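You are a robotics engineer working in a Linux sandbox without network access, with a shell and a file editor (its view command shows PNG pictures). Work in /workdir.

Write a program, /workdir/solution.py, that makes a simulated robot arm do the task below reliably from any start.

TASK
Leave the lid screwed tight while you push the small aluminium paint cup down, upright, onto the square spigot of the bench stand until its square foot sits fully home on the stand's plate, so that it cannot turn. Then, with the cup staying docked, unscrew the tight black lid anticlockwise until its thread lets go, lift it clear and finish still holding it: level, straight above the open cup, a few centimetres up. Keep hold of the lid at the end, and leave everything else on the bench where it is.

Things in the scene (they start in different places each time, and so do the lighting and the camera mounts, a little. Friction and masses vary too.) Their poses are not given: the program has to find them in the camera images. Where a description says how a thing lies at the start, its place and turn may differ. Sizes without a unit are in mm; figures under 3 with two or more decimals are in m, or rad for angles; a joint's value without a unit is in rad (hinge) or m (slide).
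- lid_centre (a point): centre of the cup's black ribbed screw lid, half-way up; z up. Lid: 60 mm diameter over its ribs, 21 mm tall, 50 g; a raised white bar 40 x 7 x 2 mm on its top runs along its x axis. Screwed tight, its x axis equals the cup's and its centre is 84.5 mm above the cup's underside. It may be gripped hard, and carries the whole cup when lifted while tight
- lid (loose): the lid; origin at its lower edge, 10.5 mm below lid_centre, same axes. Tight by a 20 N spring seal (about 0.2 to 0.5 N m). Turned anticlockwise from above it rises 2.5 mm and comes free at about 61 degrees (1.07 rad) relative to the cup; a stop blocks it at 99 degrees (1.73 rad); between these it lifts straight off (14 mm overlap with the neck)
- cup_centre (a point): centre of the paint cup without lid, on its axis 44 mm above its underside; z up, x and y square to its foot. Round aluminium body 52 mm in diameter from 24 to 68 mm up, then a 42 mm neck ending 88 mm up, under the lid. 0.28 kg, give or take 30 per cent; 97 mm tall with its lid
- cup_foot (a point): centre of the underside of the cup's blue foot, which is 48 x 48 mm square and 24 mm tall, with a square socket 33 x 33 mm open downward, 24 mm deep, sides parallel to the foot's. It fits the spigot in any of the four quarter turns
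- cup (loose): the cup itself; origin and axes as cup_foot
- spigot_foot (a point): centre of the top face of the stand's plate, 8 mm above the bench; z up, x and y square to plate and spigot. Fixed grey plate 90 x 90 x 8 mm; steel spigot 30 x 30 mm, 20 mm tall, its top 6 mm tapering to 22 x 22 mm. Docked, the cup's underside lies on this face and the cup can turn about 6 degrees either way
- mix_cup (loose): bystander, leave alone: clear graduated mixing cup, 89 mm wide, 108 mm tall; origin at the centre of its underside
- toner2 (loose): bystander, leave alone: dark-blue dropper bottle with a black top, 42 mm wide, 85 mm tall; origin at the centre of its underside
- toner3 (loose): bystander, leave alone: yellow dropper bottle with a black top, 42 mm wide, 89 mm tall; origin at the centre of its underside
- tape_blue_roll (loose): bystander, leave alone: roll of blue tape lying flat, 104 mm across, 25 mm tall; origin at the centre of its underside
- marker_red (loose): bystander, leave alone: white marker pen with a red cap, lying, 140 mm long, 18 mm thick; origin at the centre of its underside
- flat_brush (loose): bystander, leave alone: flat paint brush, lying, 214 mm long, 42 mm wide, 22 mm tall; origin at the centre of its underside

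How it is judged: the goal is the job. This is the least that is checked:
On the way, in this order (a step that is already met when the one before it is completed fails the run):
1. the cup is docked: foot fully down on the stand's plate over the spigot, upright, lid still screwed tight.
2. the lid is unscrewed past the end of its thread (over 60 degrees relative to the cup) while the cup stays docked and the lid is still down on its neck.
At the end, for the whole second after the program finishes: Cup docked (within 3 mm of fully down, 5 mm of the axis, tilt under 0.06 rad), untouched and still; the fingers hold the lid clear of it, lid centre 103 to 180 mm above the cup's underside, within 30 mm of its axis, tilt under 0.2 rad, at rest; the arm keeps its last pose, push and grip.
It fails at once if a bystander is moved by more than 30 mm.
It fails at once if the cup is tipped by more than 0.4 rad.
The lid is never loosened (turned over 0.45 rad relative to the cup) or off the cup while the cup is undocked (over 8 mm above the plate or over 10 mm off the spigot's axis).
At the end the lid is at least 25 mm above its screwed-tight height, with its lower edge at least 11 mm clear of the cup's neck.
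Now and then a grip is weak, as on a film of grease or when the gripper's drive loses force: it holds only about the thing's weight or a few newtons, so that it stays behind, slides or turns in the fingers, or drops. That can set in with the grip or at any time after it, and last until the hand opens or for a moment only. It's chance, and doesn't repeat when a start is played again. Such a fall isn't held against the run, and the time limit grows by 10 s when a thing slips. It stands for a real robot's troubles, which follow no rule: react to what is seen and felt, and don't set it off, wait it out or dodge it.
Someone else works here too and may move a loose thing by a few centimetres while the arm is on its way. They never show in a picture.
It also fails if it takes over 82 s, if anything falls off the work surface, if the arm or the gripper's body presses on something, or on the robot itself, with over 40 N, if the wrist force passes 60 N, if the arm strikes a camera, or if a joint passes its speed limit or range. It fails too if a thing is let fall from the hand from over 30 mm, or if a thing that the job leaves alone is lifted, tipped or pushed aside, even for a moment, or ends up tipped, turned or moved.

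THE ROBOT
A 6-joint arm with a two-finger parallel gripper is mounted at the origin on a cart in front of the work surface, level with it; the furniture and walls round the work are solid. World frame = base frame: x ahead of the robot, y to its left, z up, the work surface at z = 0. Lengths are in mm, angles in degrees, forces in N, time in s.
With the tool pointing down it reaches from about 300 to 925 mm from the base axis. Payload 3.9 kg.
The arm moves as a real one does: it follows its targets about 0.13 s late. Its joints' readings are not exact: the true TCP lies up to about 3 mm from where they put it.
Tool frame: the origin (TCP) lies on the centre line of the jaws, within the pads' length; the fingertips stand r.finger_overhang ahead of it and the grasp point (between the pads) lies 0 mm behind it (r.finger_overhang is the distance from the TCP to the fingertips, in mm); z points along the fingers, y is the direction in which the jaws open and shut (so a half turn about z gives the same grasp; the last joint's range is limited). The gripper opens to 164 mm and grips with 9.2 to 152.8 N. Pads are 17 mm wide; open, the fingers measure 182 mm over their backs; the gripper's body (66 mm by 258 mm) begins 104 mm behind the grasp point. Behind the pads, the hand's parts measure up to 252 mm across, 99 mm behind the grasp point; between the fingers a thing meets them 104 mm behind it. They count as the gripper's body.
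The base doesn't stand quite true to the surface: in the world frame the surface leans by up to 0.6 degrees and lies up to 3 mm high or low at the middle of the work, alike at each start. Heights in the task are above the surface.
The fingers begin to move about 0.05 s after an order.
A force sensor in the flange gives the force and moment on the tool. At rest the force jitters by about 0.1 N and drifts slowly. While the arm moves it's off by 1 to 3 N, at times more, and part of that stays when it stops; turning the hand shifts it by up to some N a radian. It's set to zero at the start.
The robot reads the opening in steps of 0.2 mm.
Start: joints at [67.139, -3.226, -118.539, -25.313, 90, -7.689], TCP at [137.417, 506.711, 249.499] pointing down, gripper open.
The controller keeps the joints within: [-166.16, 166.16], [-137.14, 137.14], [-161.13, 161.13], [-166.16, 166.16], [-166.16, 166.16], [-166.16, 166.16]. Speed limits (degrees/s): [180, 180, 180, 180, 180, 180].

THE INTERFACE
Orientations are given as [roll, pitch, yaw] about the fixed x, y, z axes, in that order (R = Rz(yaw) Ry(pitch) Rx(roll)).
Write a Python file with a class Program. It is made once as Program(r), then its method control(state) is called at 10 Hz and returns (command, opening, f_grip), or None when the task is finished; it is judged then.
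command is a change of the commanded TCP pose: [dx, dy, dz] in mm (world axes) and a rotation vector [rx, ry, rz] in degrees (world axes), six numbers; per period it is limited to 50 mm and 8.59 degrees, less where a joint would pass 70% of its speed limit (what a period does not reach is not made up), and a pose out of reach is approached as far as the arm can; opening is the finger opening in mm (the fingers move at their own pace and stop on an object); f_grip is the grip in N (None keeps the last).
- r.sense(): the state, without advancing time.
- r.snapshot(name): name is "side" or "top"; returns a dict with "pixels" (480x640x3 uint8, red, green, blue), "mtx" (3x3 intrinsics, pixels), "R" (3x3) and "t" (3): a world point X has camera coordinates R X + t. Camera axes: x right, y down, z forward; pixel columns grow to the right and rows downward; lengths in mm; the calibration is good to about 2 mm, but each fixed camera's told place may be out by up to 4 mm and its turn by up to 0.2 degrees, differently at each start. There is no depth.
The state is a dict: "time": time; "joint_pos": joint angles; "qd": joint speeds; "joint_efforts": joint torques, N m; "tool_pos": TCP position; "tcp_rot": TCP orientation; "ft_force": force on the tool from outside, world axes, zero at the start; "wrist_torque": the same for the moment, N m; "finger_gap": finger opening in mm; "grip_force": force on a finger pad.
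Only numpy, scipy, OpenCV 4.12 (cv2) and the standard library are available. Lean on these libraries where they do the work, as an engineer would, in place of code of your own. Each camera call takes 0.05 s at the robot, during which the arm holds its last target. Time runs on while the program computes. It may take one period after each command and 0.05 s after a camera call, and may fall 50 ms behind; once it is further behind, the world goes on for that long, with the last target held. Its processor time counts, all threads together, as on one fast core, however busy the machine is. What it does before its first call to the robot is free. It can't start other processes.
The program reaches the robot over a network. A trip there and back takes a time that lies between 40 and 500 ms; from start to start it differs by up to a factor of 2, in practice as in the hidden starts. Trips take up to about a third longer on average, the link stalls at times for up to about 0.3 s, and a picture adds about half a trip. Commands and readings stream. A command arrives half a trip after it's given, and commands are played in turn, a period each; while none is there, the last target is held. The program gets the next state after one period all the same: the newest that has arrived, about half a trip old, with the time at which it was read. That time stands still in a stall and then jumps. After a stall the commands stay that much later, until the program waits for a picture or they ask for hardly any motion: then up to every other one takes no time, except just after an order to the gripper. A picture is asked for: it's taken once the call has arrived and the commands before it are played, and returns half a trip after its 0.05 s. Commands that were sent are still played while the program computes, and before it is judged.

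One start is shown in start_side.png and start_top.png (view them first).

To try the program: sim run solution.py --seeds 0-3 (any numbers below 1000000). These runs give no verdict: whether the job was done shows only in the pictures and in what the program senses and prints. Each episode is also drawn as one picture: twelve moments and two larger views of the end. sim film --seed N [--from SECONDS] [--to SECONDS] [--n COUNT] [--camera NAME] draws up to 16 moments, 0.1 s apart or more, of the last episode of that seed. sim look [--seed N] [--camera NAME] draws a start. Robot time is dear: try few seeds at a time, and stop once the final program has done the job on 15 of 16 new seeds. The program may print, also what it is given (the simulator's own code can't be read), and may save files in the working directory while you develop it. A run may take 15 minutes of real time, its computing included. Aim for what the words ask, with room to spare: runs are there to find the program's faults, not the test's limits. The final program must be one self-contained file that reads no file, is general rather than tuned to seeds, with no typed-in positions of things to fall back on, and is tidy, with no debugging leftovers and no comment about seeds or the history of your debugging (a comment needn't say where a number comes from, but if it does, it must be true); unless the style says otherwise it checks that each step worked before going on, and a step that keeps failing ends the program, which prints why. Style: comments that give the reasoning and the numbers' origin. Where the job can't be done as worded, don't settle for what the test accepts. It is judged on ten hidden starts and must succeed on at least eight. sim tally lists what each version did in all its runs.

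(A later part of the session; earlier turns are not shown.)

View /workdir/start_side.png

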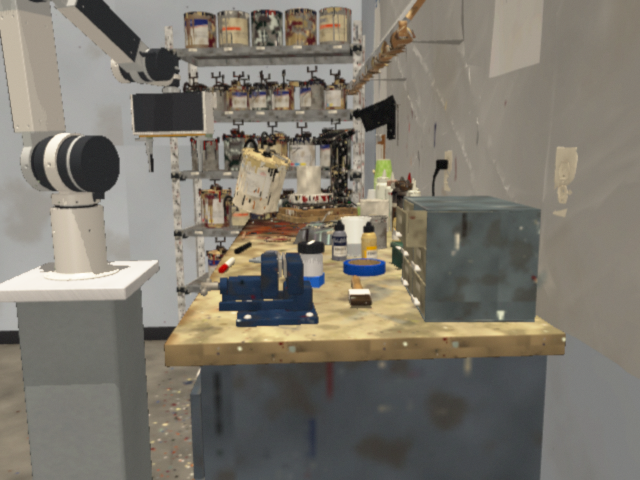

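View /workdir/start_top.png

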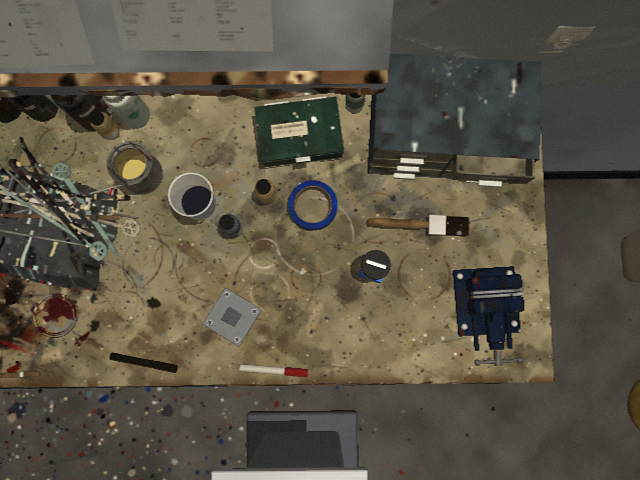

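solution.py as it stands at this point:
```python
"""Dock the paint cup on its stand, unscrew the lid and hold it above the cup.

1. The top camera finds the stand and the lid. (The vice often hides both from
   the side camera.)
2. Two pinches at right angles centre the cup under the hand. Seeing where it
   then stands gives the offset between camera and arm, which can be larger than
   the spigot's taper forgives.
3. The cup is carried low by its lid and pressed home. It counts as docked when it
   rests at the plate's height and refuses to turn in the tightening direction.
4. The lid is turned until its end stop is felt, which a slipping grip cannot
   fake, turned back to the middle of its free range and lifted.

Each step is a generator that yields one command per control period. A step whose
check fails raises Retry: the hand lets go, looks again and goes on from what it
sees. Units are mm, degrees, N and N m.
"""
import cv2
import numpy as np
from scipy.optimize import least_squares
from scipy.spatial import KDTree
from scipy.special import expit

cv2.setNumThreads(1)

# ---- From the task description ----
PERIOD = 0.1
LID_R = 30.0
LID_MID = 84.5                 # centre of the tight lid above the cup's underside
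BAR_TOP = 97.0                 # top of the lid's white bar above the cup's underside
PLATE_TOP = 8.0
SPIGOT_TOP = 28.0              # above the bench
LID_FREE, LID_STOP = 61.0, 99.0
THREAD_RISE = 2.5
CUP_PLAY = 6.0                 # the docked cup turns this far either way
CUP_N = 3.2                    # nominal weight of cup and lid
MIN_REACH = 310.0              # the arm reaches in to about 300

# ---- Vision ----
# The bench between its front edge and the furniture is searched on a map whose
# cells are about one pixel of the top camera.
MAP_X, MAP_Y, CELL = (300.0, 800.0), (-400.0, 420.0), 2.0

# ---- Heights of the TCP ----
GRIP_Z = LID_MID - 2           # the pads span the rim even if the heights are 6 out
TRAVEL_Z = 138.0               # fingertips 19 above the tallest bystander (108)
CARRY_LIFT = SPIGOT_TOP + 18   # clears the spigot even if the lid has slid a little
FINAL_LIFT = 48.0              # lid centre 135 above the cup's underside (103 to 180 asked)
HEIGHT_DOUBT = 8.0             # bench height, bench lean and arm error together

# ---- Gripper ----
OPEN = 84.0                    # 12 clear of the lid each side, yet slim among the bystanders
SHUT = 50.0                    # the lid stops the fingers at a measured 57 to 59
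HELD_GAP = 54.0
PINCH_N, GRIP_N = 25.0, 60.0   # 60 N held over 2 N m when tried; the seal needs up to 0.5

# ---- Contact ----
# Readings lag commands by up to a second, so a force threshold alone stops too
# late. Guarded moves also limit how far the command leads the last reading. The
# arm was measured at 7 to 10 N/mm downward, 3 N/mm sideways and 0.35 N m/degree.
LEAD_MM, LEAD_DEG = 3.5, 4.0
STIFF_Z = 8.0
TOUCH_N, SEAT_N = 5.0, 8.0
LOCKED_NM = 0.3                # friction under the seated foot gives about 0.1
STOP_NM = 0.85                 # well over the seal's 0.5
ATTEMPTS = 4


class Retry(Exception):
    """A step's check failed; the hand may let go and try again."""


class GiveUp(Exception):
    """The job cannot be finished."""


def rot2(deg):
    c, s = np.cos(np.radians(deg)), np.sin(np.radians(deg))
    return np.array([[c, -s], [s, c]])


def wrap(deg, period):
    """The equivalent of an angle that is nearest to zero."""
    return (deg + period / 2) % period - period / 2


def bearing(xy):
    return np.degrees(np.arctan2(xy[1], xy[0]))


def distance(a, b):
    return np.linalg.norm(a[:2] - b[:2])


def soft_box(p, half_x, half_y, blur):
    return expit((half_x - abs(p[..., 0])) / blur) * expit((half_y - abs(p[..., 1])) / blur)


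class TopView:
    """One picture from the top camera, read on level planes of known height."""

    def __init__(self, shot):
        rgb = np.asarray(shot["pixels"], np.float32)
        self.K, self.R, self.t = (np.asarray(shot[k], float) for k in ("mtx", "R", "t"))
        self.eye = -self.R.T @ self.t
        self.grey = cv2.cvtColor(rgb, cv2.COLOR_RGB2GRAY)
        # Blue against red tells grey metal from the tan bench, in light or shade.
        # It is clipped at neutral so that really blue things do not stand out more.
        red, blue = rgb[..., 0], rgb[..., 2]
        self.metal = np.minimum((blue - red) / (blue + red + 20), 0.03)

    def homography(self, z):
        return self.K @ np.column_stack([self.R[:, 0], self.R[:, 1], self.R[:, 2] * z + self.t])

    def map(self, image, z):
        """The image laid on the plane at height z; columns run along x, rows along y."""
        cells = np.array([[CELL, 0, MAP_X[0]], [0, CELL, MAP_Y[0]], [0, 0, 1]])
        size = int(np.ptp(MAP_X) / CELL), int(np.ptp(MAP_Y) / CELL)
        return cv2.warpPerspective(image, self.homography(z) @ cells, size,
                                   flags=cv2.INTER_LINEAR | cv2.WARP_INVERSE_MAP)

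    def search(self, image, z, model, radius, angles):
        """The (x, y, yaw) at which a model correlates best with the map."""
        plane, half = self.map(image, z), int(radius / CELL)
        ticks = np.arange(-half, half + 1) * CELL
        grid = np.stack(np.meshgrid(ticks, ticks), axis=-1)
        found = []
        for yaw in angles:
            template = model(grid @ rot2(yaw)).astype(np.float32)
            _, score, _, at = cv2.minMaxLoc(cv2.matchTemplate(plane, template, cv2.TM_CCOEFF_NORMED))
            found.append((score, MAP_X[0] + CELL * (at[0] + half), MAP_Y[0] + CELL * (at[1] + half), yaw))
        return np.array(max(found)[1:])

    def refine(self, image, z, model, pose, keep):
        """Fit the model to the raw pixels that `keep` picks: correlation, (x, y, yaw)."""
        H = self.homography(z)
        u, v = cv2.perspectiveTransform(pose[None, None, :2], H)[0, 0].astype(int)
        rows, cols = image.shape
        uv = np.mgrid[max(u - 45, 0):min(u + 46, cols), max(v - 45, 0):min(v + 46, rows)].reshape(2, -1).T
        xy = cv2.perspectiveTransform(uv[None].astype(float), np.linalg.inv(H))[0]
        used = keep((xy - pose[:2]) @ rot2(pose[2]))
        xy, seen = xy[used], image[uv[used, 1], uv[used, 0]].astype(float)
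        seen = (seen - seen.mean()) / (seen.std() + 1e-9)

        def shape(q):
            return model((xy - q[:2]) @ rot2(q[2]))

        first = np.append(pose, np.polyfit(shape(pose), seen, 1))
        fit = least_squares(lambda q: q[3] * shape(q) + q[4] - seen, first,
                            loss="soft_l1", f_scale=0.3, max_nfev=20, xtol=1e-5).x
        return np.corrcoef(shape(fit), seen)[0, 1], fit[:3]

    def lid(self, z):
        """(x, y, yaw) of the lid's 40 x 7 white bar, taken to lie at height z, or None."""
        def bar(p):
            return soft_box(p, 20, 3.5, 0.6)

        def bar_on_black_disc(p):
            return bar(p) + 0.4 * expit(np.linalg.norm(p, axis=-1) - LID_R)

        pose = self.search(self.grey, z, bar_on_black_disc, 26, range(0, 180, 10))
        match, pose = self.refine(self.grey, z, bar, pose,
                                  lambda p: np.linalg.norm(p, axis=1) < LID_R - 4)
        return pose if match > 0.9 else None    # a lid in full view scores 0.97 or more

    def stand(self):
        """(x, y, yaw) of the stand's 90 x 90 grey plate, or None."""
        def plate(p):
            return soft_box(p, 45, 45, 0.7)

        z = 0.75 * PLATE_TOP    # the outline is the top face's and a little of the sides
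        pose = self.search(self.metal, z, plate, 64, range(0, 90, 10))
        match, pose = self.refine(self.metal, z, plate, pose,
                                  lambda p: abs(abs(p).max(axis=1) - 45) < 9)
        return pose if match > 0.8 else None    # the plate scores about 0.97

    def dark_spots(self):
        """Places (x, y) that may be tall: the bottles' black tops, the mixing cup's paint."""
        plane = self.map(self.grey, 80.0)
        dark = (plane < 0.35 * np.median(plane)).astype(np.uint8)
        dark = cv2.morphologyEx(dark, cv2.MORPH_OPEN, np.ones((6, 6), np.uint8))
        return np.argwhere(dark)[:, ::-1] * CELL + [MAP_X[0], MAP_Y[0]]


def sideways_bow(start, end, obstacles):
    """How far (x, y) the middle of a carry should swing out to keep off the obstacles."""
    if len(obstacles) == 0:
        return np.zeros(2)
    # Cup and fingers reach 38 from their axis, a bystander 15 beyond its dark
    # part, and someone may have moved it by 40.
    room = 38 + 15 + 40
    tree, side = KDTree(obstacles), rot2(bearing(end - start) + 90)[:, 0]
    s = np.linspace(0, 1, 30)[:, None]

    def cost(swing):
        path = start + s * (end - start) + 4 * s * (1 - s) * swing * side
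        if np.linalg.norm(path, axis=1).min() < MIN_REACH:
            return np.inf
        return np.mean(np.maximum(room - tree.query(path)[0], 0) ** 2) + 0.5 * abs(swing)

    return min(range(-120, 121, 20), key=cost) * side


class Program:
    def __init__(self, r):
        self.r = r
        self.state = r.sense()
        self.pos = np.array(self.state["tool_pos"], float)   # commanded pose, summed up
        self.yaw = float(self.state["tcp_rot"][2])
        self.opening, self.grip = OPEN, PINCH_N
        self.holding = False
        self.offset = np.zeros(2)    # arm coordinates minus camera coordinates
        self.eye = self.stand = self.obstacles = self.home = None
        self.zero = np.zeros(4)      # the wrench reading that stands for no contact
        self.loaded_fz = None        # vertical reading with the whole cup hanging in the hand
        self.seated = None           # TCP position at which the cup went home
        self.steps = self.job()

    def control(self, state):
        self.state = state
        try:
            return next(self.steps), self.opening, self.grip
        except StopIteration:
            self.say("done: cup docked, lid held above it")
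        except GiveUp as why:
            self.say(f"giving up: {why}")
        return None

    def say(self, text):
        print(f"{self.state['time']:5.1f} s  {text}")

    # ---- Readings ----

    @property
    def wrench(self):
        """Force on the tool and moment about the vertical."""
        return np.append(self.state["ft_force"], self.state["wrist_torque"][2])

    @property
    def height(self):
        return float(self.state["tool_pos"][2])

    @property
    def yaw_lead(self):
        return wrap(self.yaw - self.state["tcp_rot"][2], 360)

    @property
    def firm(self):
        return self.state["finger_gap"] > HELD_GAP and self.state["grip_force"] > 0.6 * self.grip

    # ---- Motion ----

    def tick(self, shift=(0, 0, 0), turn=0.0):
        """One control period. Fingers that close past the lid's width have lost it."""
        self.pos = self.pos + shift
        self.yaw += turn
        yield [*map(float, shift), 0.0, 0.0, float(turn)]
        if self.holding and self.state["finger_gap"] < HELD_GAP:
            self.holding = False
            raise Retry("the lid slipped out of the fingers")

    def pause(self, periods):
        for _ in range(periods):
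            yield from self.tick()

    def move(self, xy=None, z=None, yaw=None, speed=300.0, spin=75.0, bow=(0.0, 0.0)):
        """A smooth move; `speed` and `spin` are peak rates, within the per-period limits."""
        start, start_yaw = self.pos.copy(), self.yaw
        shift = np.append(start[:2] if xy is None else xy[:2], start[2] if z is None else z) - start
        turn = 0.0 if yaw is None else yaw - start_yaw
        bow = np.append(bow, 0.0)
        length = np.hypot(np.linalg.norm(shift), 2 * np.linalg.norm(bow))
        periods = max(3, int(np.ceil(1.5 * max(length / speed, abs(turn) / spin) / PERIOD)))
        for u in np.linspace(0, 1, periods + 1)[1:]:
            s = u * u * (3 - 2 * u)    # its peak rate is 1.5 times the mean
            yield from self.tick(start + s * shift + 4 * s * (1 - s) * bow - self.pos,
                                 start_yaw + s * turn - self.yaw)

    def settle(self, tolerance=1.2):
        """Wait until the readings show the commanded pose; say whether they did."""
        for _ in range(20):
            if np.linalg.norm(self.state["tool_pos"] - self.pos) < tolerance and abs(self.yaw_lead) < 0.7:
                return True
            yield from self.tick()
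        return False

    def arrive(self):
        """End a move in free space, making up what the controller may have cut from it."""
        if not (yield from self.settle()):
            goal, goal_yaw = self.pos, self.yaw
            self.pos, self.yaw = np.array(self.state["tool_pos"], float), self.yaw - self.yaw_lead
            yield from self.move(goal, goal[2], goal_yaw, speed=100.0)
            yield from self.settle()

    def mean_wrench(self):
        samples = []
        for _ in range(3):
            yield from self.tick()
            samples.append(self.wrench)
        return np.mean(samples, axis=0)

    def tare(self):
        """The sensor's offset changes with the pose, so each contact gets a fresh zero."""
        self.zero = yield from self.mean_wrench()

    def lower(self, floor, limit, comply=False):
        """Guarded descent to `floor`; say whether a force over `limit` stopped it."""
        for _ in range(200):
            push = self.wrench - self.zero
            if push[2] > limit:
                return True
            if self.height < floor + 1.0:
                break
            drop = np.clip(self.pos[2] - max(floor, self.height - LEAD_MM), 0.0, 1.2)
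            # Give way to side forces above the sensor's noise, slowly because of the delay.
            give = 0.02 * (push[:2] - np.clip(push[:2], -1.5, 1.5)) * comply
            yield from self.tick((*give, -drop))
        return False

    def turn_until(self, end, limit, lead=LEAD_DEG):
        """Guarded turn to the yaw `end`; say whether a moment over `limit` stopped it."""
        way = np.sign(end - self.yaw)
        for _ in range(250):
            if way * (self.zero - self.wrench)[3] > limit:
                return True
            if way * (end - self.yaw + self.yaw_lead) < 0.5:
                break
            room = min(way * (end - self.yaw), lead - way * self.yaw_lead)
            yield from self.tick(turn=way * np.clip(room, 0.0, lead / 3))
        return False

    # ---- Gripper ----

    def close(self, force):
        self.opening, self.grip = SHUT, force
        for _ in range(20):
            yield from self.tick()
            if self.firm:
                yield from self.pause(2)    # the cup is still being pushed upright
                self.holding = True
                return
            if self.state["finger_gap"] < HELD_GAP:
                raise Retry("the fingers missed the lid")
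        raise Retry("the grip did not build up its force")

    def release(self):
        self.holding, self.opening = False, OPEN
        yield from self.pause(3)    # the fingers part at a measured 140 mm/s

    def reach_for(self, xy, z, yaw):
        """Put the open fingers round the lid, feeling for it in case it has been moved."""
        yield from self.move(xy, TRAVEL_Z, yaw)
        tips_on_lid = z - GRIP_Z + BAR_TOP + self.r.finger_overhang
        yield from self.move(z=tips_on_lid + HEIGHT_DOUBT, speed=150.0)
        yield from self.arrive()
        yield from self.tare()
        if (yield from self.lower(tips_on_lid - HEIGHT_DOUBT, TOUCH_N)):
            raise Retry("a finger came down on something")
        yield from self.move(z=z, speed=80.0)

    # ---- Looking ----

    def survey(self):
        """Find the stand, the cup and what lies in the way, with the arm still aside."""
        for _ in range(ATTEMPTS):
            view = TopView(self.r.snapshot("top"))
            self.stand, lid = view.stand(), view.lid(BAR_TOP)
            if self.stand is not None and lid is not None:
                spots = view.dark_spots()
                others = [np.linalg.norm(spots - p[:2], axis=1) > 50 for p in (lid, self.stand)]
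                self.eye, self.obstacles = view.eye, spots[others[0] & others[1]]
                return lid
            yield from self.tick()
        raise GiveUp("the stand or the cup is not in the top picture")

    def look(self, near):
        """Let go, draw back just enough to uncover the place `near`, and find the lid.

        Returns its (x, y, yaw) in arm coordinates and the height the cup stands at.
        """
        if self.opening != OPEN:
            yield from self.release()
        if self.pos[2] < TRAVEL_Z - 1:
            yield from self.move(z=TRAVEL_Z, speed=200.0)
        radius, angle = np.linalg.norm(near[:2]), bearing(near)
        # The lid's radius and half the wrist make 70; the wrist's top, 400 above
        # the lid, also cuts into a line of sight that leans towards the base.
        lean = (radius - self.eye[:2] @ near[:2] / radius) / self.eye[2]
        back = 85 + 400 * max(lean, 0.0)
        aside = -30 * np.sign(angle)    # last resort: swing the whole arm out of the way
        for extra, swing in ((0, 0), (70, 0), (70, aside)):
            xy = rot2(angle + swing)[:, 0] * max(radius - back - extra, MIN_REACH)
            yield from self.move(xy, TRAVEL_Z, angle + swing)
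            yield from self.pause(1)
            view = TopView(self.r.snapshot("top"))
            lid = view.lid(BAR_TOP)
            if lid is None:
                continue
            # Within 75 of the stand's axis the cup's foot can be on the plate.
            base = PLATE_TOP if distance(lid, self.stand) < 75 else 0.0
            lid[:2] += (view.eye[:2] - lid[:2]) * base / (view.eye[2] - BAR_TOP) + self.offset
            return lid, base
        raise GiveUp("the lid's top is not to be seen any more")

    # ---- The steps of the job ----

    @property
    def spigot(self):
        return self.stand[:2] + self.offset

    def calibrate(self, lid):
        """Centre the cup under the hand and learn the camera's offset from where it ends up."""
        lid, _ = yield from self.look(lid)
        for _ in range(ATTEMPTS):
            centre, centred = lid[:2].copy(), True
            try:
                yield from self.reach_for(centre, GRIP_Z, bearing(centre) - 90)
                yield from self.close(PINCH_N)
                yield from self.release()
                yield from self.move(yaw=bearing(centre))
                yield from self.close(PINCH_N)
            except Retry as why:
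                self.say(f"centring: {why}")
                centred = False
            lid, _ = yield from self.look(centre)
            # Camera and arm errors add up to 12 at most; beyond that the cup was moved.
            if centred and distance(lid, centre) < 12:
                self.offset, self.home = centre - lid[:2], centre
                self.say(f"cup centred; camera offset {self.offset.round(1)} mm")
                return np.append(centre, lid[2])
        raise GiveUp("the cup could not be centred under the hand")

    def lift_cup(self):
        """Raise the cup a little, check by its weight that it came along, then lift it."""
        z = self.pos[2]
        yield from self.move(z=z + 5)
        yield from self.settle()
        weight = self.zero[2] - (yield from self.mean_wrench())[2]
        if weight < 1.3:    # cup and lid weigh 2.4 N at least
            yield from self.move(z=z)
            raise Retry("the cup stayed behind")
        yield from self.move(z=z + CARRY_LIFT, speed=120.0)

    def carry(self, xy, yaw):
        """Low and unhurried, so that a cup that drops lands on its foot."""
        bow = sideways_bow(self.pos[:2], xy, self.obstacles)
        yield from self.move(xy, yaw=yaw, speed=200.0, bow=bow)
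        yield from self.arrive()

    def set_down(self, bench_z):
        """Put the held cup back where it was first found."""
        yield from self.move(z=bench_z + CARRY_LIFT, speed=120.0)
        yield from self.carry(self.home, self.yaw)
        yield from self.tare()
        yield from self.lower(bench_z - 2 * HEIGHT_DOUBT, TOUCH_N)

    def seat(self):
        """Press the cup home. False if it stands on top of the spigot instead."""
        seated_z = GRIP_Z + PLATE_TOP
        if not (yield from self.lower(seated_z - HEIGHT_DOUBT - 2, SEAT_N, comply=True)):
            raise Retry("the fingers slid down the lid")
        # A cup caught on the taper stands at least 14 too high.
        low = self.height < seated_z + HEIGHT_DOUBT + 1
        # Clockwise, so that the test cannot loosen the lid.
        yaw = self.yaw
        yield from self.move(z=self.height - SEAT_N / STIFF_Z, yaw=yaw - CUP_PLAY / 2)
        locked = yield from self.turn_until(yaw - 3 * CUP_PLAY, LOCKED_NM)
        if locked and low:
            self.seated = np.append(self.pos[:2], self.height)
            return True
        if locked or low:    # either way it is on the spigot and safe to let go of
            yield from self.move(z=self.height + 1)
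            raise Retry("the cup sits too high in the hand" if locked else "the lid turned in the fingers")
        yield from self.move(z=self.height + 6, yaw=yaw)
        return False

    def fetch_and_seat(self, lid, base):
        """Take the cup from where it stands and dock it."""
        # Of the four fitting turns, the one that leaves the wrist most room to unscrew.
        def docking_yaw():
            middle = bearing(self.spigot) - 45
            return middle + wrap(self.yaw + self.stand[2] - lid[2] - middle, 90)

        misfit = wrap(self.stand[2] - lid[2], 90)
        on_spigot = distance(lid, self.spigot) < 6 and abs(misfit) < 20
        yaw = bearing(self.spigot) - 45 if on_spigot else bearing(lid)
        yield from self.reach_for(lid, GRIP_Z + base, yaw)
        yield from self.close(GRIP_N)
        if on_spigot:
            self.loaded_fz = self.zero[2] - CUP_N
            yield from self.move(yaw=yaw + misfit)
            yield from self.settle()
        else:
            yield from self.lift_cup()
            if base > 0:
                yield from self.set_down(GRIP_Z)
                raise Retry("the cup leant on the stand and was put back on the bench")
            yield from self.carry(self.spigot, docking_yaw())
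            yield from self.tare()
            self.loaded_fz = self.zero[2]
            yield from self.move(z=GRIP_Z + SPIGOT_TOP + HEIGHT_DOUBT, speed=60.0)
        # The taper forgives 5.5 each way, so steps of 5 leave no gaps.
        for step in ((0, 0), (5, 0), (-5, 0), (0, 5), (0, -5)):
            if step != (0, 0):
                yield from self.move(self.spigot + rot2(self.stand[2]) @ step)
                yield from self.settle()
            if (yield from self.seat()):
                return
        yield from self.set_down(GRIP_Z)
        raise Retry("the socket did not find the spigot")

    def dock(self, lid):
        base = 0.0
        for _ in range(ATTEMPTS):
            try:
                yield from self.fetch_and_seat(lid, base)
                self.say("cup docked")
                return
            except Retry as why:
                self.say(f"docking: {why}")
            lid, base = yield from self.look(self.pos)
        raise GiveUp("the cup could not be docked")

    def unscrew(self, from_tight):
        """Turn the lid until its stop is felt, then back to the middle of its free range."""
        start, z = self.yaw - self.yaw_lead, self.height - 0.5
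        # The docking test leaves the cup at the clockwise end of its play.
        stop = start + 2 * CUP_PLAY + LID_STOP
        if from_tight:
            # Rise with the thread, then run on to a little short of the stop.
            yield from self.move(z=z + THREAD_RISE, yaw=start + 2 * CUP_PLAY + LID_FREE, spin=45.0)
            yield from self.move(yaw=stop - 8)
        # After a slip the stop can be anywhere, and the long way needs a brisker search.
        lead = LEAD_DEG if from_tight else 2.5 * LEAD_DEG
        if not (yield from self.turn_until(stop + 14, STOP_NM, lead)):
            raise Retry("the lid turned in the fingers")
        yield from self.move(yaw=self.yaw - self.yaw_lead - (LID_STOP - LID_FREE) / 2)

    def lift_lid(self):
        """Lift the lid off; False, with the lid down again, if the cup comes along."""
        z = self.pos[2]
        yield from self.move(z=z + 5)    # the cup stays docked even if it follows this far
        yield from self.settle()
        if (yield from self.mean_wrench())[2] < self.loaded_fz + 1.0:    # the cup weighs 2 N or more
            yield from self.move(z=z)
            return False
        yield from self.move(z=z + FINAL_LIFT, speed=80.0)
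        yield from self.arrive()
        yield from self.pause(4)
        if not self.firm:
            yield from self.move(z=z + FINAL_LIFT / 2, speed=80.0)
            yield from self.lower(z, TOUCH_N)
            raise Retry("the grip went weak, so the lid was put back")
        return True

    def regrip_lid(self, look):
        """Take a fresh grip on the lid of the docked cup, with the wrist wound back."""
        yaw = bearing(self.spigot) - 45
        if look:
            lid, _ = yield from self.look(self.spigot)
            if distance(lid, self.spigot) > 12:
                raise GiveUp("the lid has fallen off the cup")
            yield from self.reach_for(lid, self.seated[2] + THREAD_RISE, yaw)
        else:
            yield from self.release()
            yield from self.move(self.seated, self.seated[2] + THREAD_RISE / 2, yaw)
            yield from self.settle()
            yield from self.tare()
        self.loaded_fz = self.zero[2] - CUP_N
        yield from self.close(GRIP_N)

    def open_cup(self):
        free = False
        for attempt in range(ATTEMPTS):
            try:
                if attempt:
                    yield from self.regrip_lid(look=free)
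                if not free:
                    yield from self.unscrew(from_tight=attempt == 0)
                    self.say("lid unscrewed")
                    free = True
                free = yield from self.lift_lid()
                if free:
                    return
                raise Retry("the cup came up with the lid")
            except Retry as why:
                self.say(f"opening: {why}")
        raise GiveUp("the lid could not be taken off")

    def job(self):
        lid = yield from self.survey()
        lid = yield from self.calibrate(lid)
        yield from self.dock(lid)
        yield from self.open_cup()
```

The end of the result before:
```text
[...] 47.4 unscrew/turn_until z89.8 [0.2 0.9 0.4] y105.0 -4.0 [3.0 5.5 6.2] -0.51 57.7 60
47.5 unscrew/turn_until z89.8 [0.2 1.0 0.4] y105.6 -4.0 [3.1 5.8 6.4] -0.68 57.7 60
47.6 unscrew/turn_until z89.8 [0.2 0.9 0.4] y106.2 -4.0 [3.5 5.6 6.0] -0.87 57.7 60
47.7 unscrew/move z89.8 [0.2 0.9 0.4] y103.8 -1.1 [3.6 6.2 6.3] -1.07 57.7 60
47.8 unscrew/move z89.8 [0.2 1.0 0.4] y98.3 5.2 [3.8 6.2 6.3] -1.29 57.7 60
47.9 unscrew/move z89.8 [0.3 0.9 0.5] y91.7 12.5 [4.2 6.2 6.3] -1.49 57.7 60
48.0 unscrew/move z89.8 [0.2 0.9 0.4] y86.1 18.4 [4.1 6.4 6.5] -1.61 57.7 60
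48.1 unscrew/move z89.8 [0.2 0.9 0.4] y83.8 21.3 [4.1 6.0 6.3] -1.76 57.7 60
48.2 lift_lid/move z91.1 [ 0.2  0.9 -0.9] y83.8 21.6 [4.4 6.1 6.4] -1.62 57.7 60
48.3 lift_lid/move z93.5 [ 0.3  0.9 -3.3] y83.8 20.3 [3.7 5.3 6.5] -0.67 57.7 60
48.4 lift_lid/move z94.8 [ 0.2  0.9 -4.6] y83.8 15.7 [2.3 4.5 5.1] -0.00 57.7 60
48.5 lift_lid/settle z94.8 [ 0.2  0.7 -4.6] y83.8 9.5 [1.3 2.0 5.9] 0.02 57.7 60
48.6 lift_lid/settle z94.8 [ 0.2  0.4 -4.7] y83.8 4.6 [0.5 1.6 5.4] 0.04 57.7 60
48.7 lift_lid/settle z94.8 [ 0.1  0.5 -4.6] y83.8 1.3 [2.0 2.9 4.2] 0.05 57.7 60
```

```bash
cd /workdir; python - <<'E'
s=open('solution.py').read()
def rep(a,b):
    global s
    assert s.count(a)==1,a
    s=s.replace(a,b)
rep("LOCKED_NM = 0.3                # friction under the seated foot gives about 0.1","LOCKED_NM = 0.4                # friction under the pressed foot gives up to 0.2")
rep("STOP_NM = 0.85                 # well over the seal's 0.5","STOP_NM = 1.0                  # twice the seal's 0.5")
rep("yaw=yaw - CUP_PLAY / 2)","yaw=yaw - CUP_PLAY)")
rep("yaw - 3 * CUP_PLAY","yaw - 3.5 * CUP_PLAY")
rep('''            # Rise with the thread, then run on to a little short of the stop.''','''            # Rise with the thread, then run on to the stop's nominal place; give in
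            # the lid and the pads puts the felt stop some 10 degrees further on.''')
rep("yaw=stop - 8","yaw=stop")
rep("stop + 14","stop + 20")
rep('''        self.opening, self.grip = SHUT, force
''','''        yield from self.pause(1)    # the arm lags its command more than the fingers do
        self.opening, self.grip = SHUT, force
''')
open('solution.py','w').write(s)
E
cat solution.py dbg_tail.py > dbg.py; sim run dbg.py --seeds 4-11
```

```text
seed 4: ran (46.43 s)
  peaks (forces smoothed over 0.04 s; joint_speed as a share of its limit): {'wrist_N': 18.49, 'joint_speed': 0.42}
  printed:
       survey [531.9 109.8  24. ] [443.6 -68.5  63.6]
       look 3.1 [531.9 109.8  23.9] 0.0
       look 16.2 [527.3 110.1  24.9] 0.0
     16.2 s  cup centred; camera offset [ 4.6 -0.4] mm
     35.3 s  cup docked
     41.8 s  lid unscrewed
     44.7 s  done: cup docked, lid held above it
       log r6 seated [ 0.   0.  92.2]
seed 5: ran (46.65 s)
  peaks (forces smoothed over 0.04 s; joint_speed as a share of its limit): {'wrist_N': 20.92, 'joint_speed': 0.42}
  printed:
       survey [ 400.5 -222.4   82.8] [533.7 184.1  53.4]
       look 4.0 [ 400.5 -222.4   82.8] 0.0
       look 16.2 [ 398.4 -220.6   82.3] 0.0
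     16.2 s  cup centred; camera offset [ 2.1 -1.7] mm
     36.3 s  cup docked
     42.4 s  lid unscrewed
     45.1 s  done: cup docked, lid held above it
       log r4 seated [ 0.1  0.5 88.2]
seed 6: ran (47.63 s)
  peaks (forces smoothed over 0.04 s; joint_speed as a share of its limit): {'wrist_N': 21.51, 'joint_speed': 0.42}
  printed:
       survey [587.5 212.1  18.3] [487.5 -83.4  76.5]
       look 2.9 [587.5 212.1  18.3] 0.0
       look 16.0 [586.8 210.4  18.3] 0.0
     16.0 s  cup centred; camera offset [0.7 1.6] mm
     36.9 s  cup docked
     42.9 s  lid unscrewed
     45.9 s  done: cup docked, lid held above it
       log r3 seated [-0.  -0.  92.7]
seed 7: ran (45.43 s)
  peaks (forces smoothed over 0.04 s; joint_speed as a share of its limit): {'wrist_N': 17.11, 'joint_speed': 0.41}
  printed:
       survey [522.2 -57.4  18.3] [527.3 197.8  25.8]
       look 3.6 [522.2 -57.4  18.3] 0.0
       look 16.0 [522.4 -56.9  17.9] 0.0
     16.0 s  cup centred; camera offset [-0.2 -0.5] mm
     35.1 s  cup docked
     41.1 s  lid unscrewed
     43.8 s  done: cup docked, lid held above it
       log r5 seated [ 0.   0.  89.1]
seed 8: ran (46.21 s)
  peaks (forces smoothed over 0.04 s; joint_speed as a share of its limit): {'wrist_N': 17.26, 'joint_speed': 0.41}
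  printed:
       survey [606.  116.5 145.8] [ 537.8 -120.6   79.8]
       look 3.2 [606.  116.5 145.8] 0.0
       look 15.9 [604.2 115.8 146. ] 0.0
     15.9 s  cup centred; camera offset [1.9 0.8] mm
     35.9 s  cup docked
     41.9 s  lid unscrewed
     44.6 s  done: cup docked, lid held above it
       log r8 seated [ 0.   0.  92.6]
seed 9: ran (65.0 s)
  peaks (forces smoothed over 0.04 s; joint_speed as a share of its limit): {'wrist_N': 22.25, 'joint_speed': 0.41}
  printed:
       survey [ 597.5 -210.1  169.7] [606.9  68.5  33.5]
       look 4.3 [ 597.5 -210.1  169.8] 0.0
       look 17.8 [ 601.5 -208.1  169.8] 0.0
     17.8 s  cup centred; camera offset [-3.9 -2. ] mm
     40.1 s  docking: the lid turned in the fingers
       look 42.8 [603.2  67.1 113. ] 8.0
     54.1 s  cup docked
     60.3 s  lid unscrewed
     63.3 s  done: cup docked, lid held above it
       log r10 seated [ 0.3  0.5 90.8]
seed 10: ran (42.42 s)
  peaks (forces smoothed over 0.04 s; joint_speed as a share of its limit): {'wrist_N': 15.33, 'joint_speed': 0.42}
  printed:
       survey [462.4  91.2 130. ] [ 524.4 -240.7   27.3]
       look 2.9 [462.4  91.2 130. ] 0.0
       look 14.8 [461.9  92.7 117.1] 0.0
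     14.8 s  cup centred; camera offset [ 0.6 -1.5] mm
     32.5 s  cup docked
     38.3 s  lid unscrewed
     40.9 s  done: cup docked, lid held above it
       log r7 seated [ 0.  -0.  93.6]
seed 11: ran (61.48 s)
  peaks (forces smoothed over 0.04 s; joint_speed as a share of its limit): {'wrist_N': 18.75, 'joint_speed': 0.42}
  printed:
       survey [563.5 186.7  86. ] [458.  -64.4  60.3]
       look 3.0 [563.5 186.7  86. ] 0.0
       look 16.8 [556.9 185.   85.4] 0.0
     16.8 s  cup centred; camera offset [6.6 1.7] mm
     26.3 s  docking: the cup stayed behind
       look 27.9 [563.9 186.9  70.4] 0.0
     50.2 s  cup docked
     56.7 s  lid unscrewed
     59.7 s  done: cup docked, lid held above it
       log r9 seated [ 0.   0.  92.5]
seed 4 drawn, picture: /workdir/pics/film_24_4.png
seed 5 drawn, picture: /workdir/pics/film_24_5.png
seed 6 drawn, picture: /workdir/pics/film_24_6.png
seed 7 drawn, picture: /workdir/pics/film_24_7.png
seed 8 drawn, picture: /workdir/pics/film_24_8.png
seed 9 drawn, picture: /workdir/pics/film_24_9.png
seed 10 drawn, picture: /workdir/pics/film_24_10.png
seed 11 drawn, picture: /workdir/pics/film_24_11.png
8 run
```

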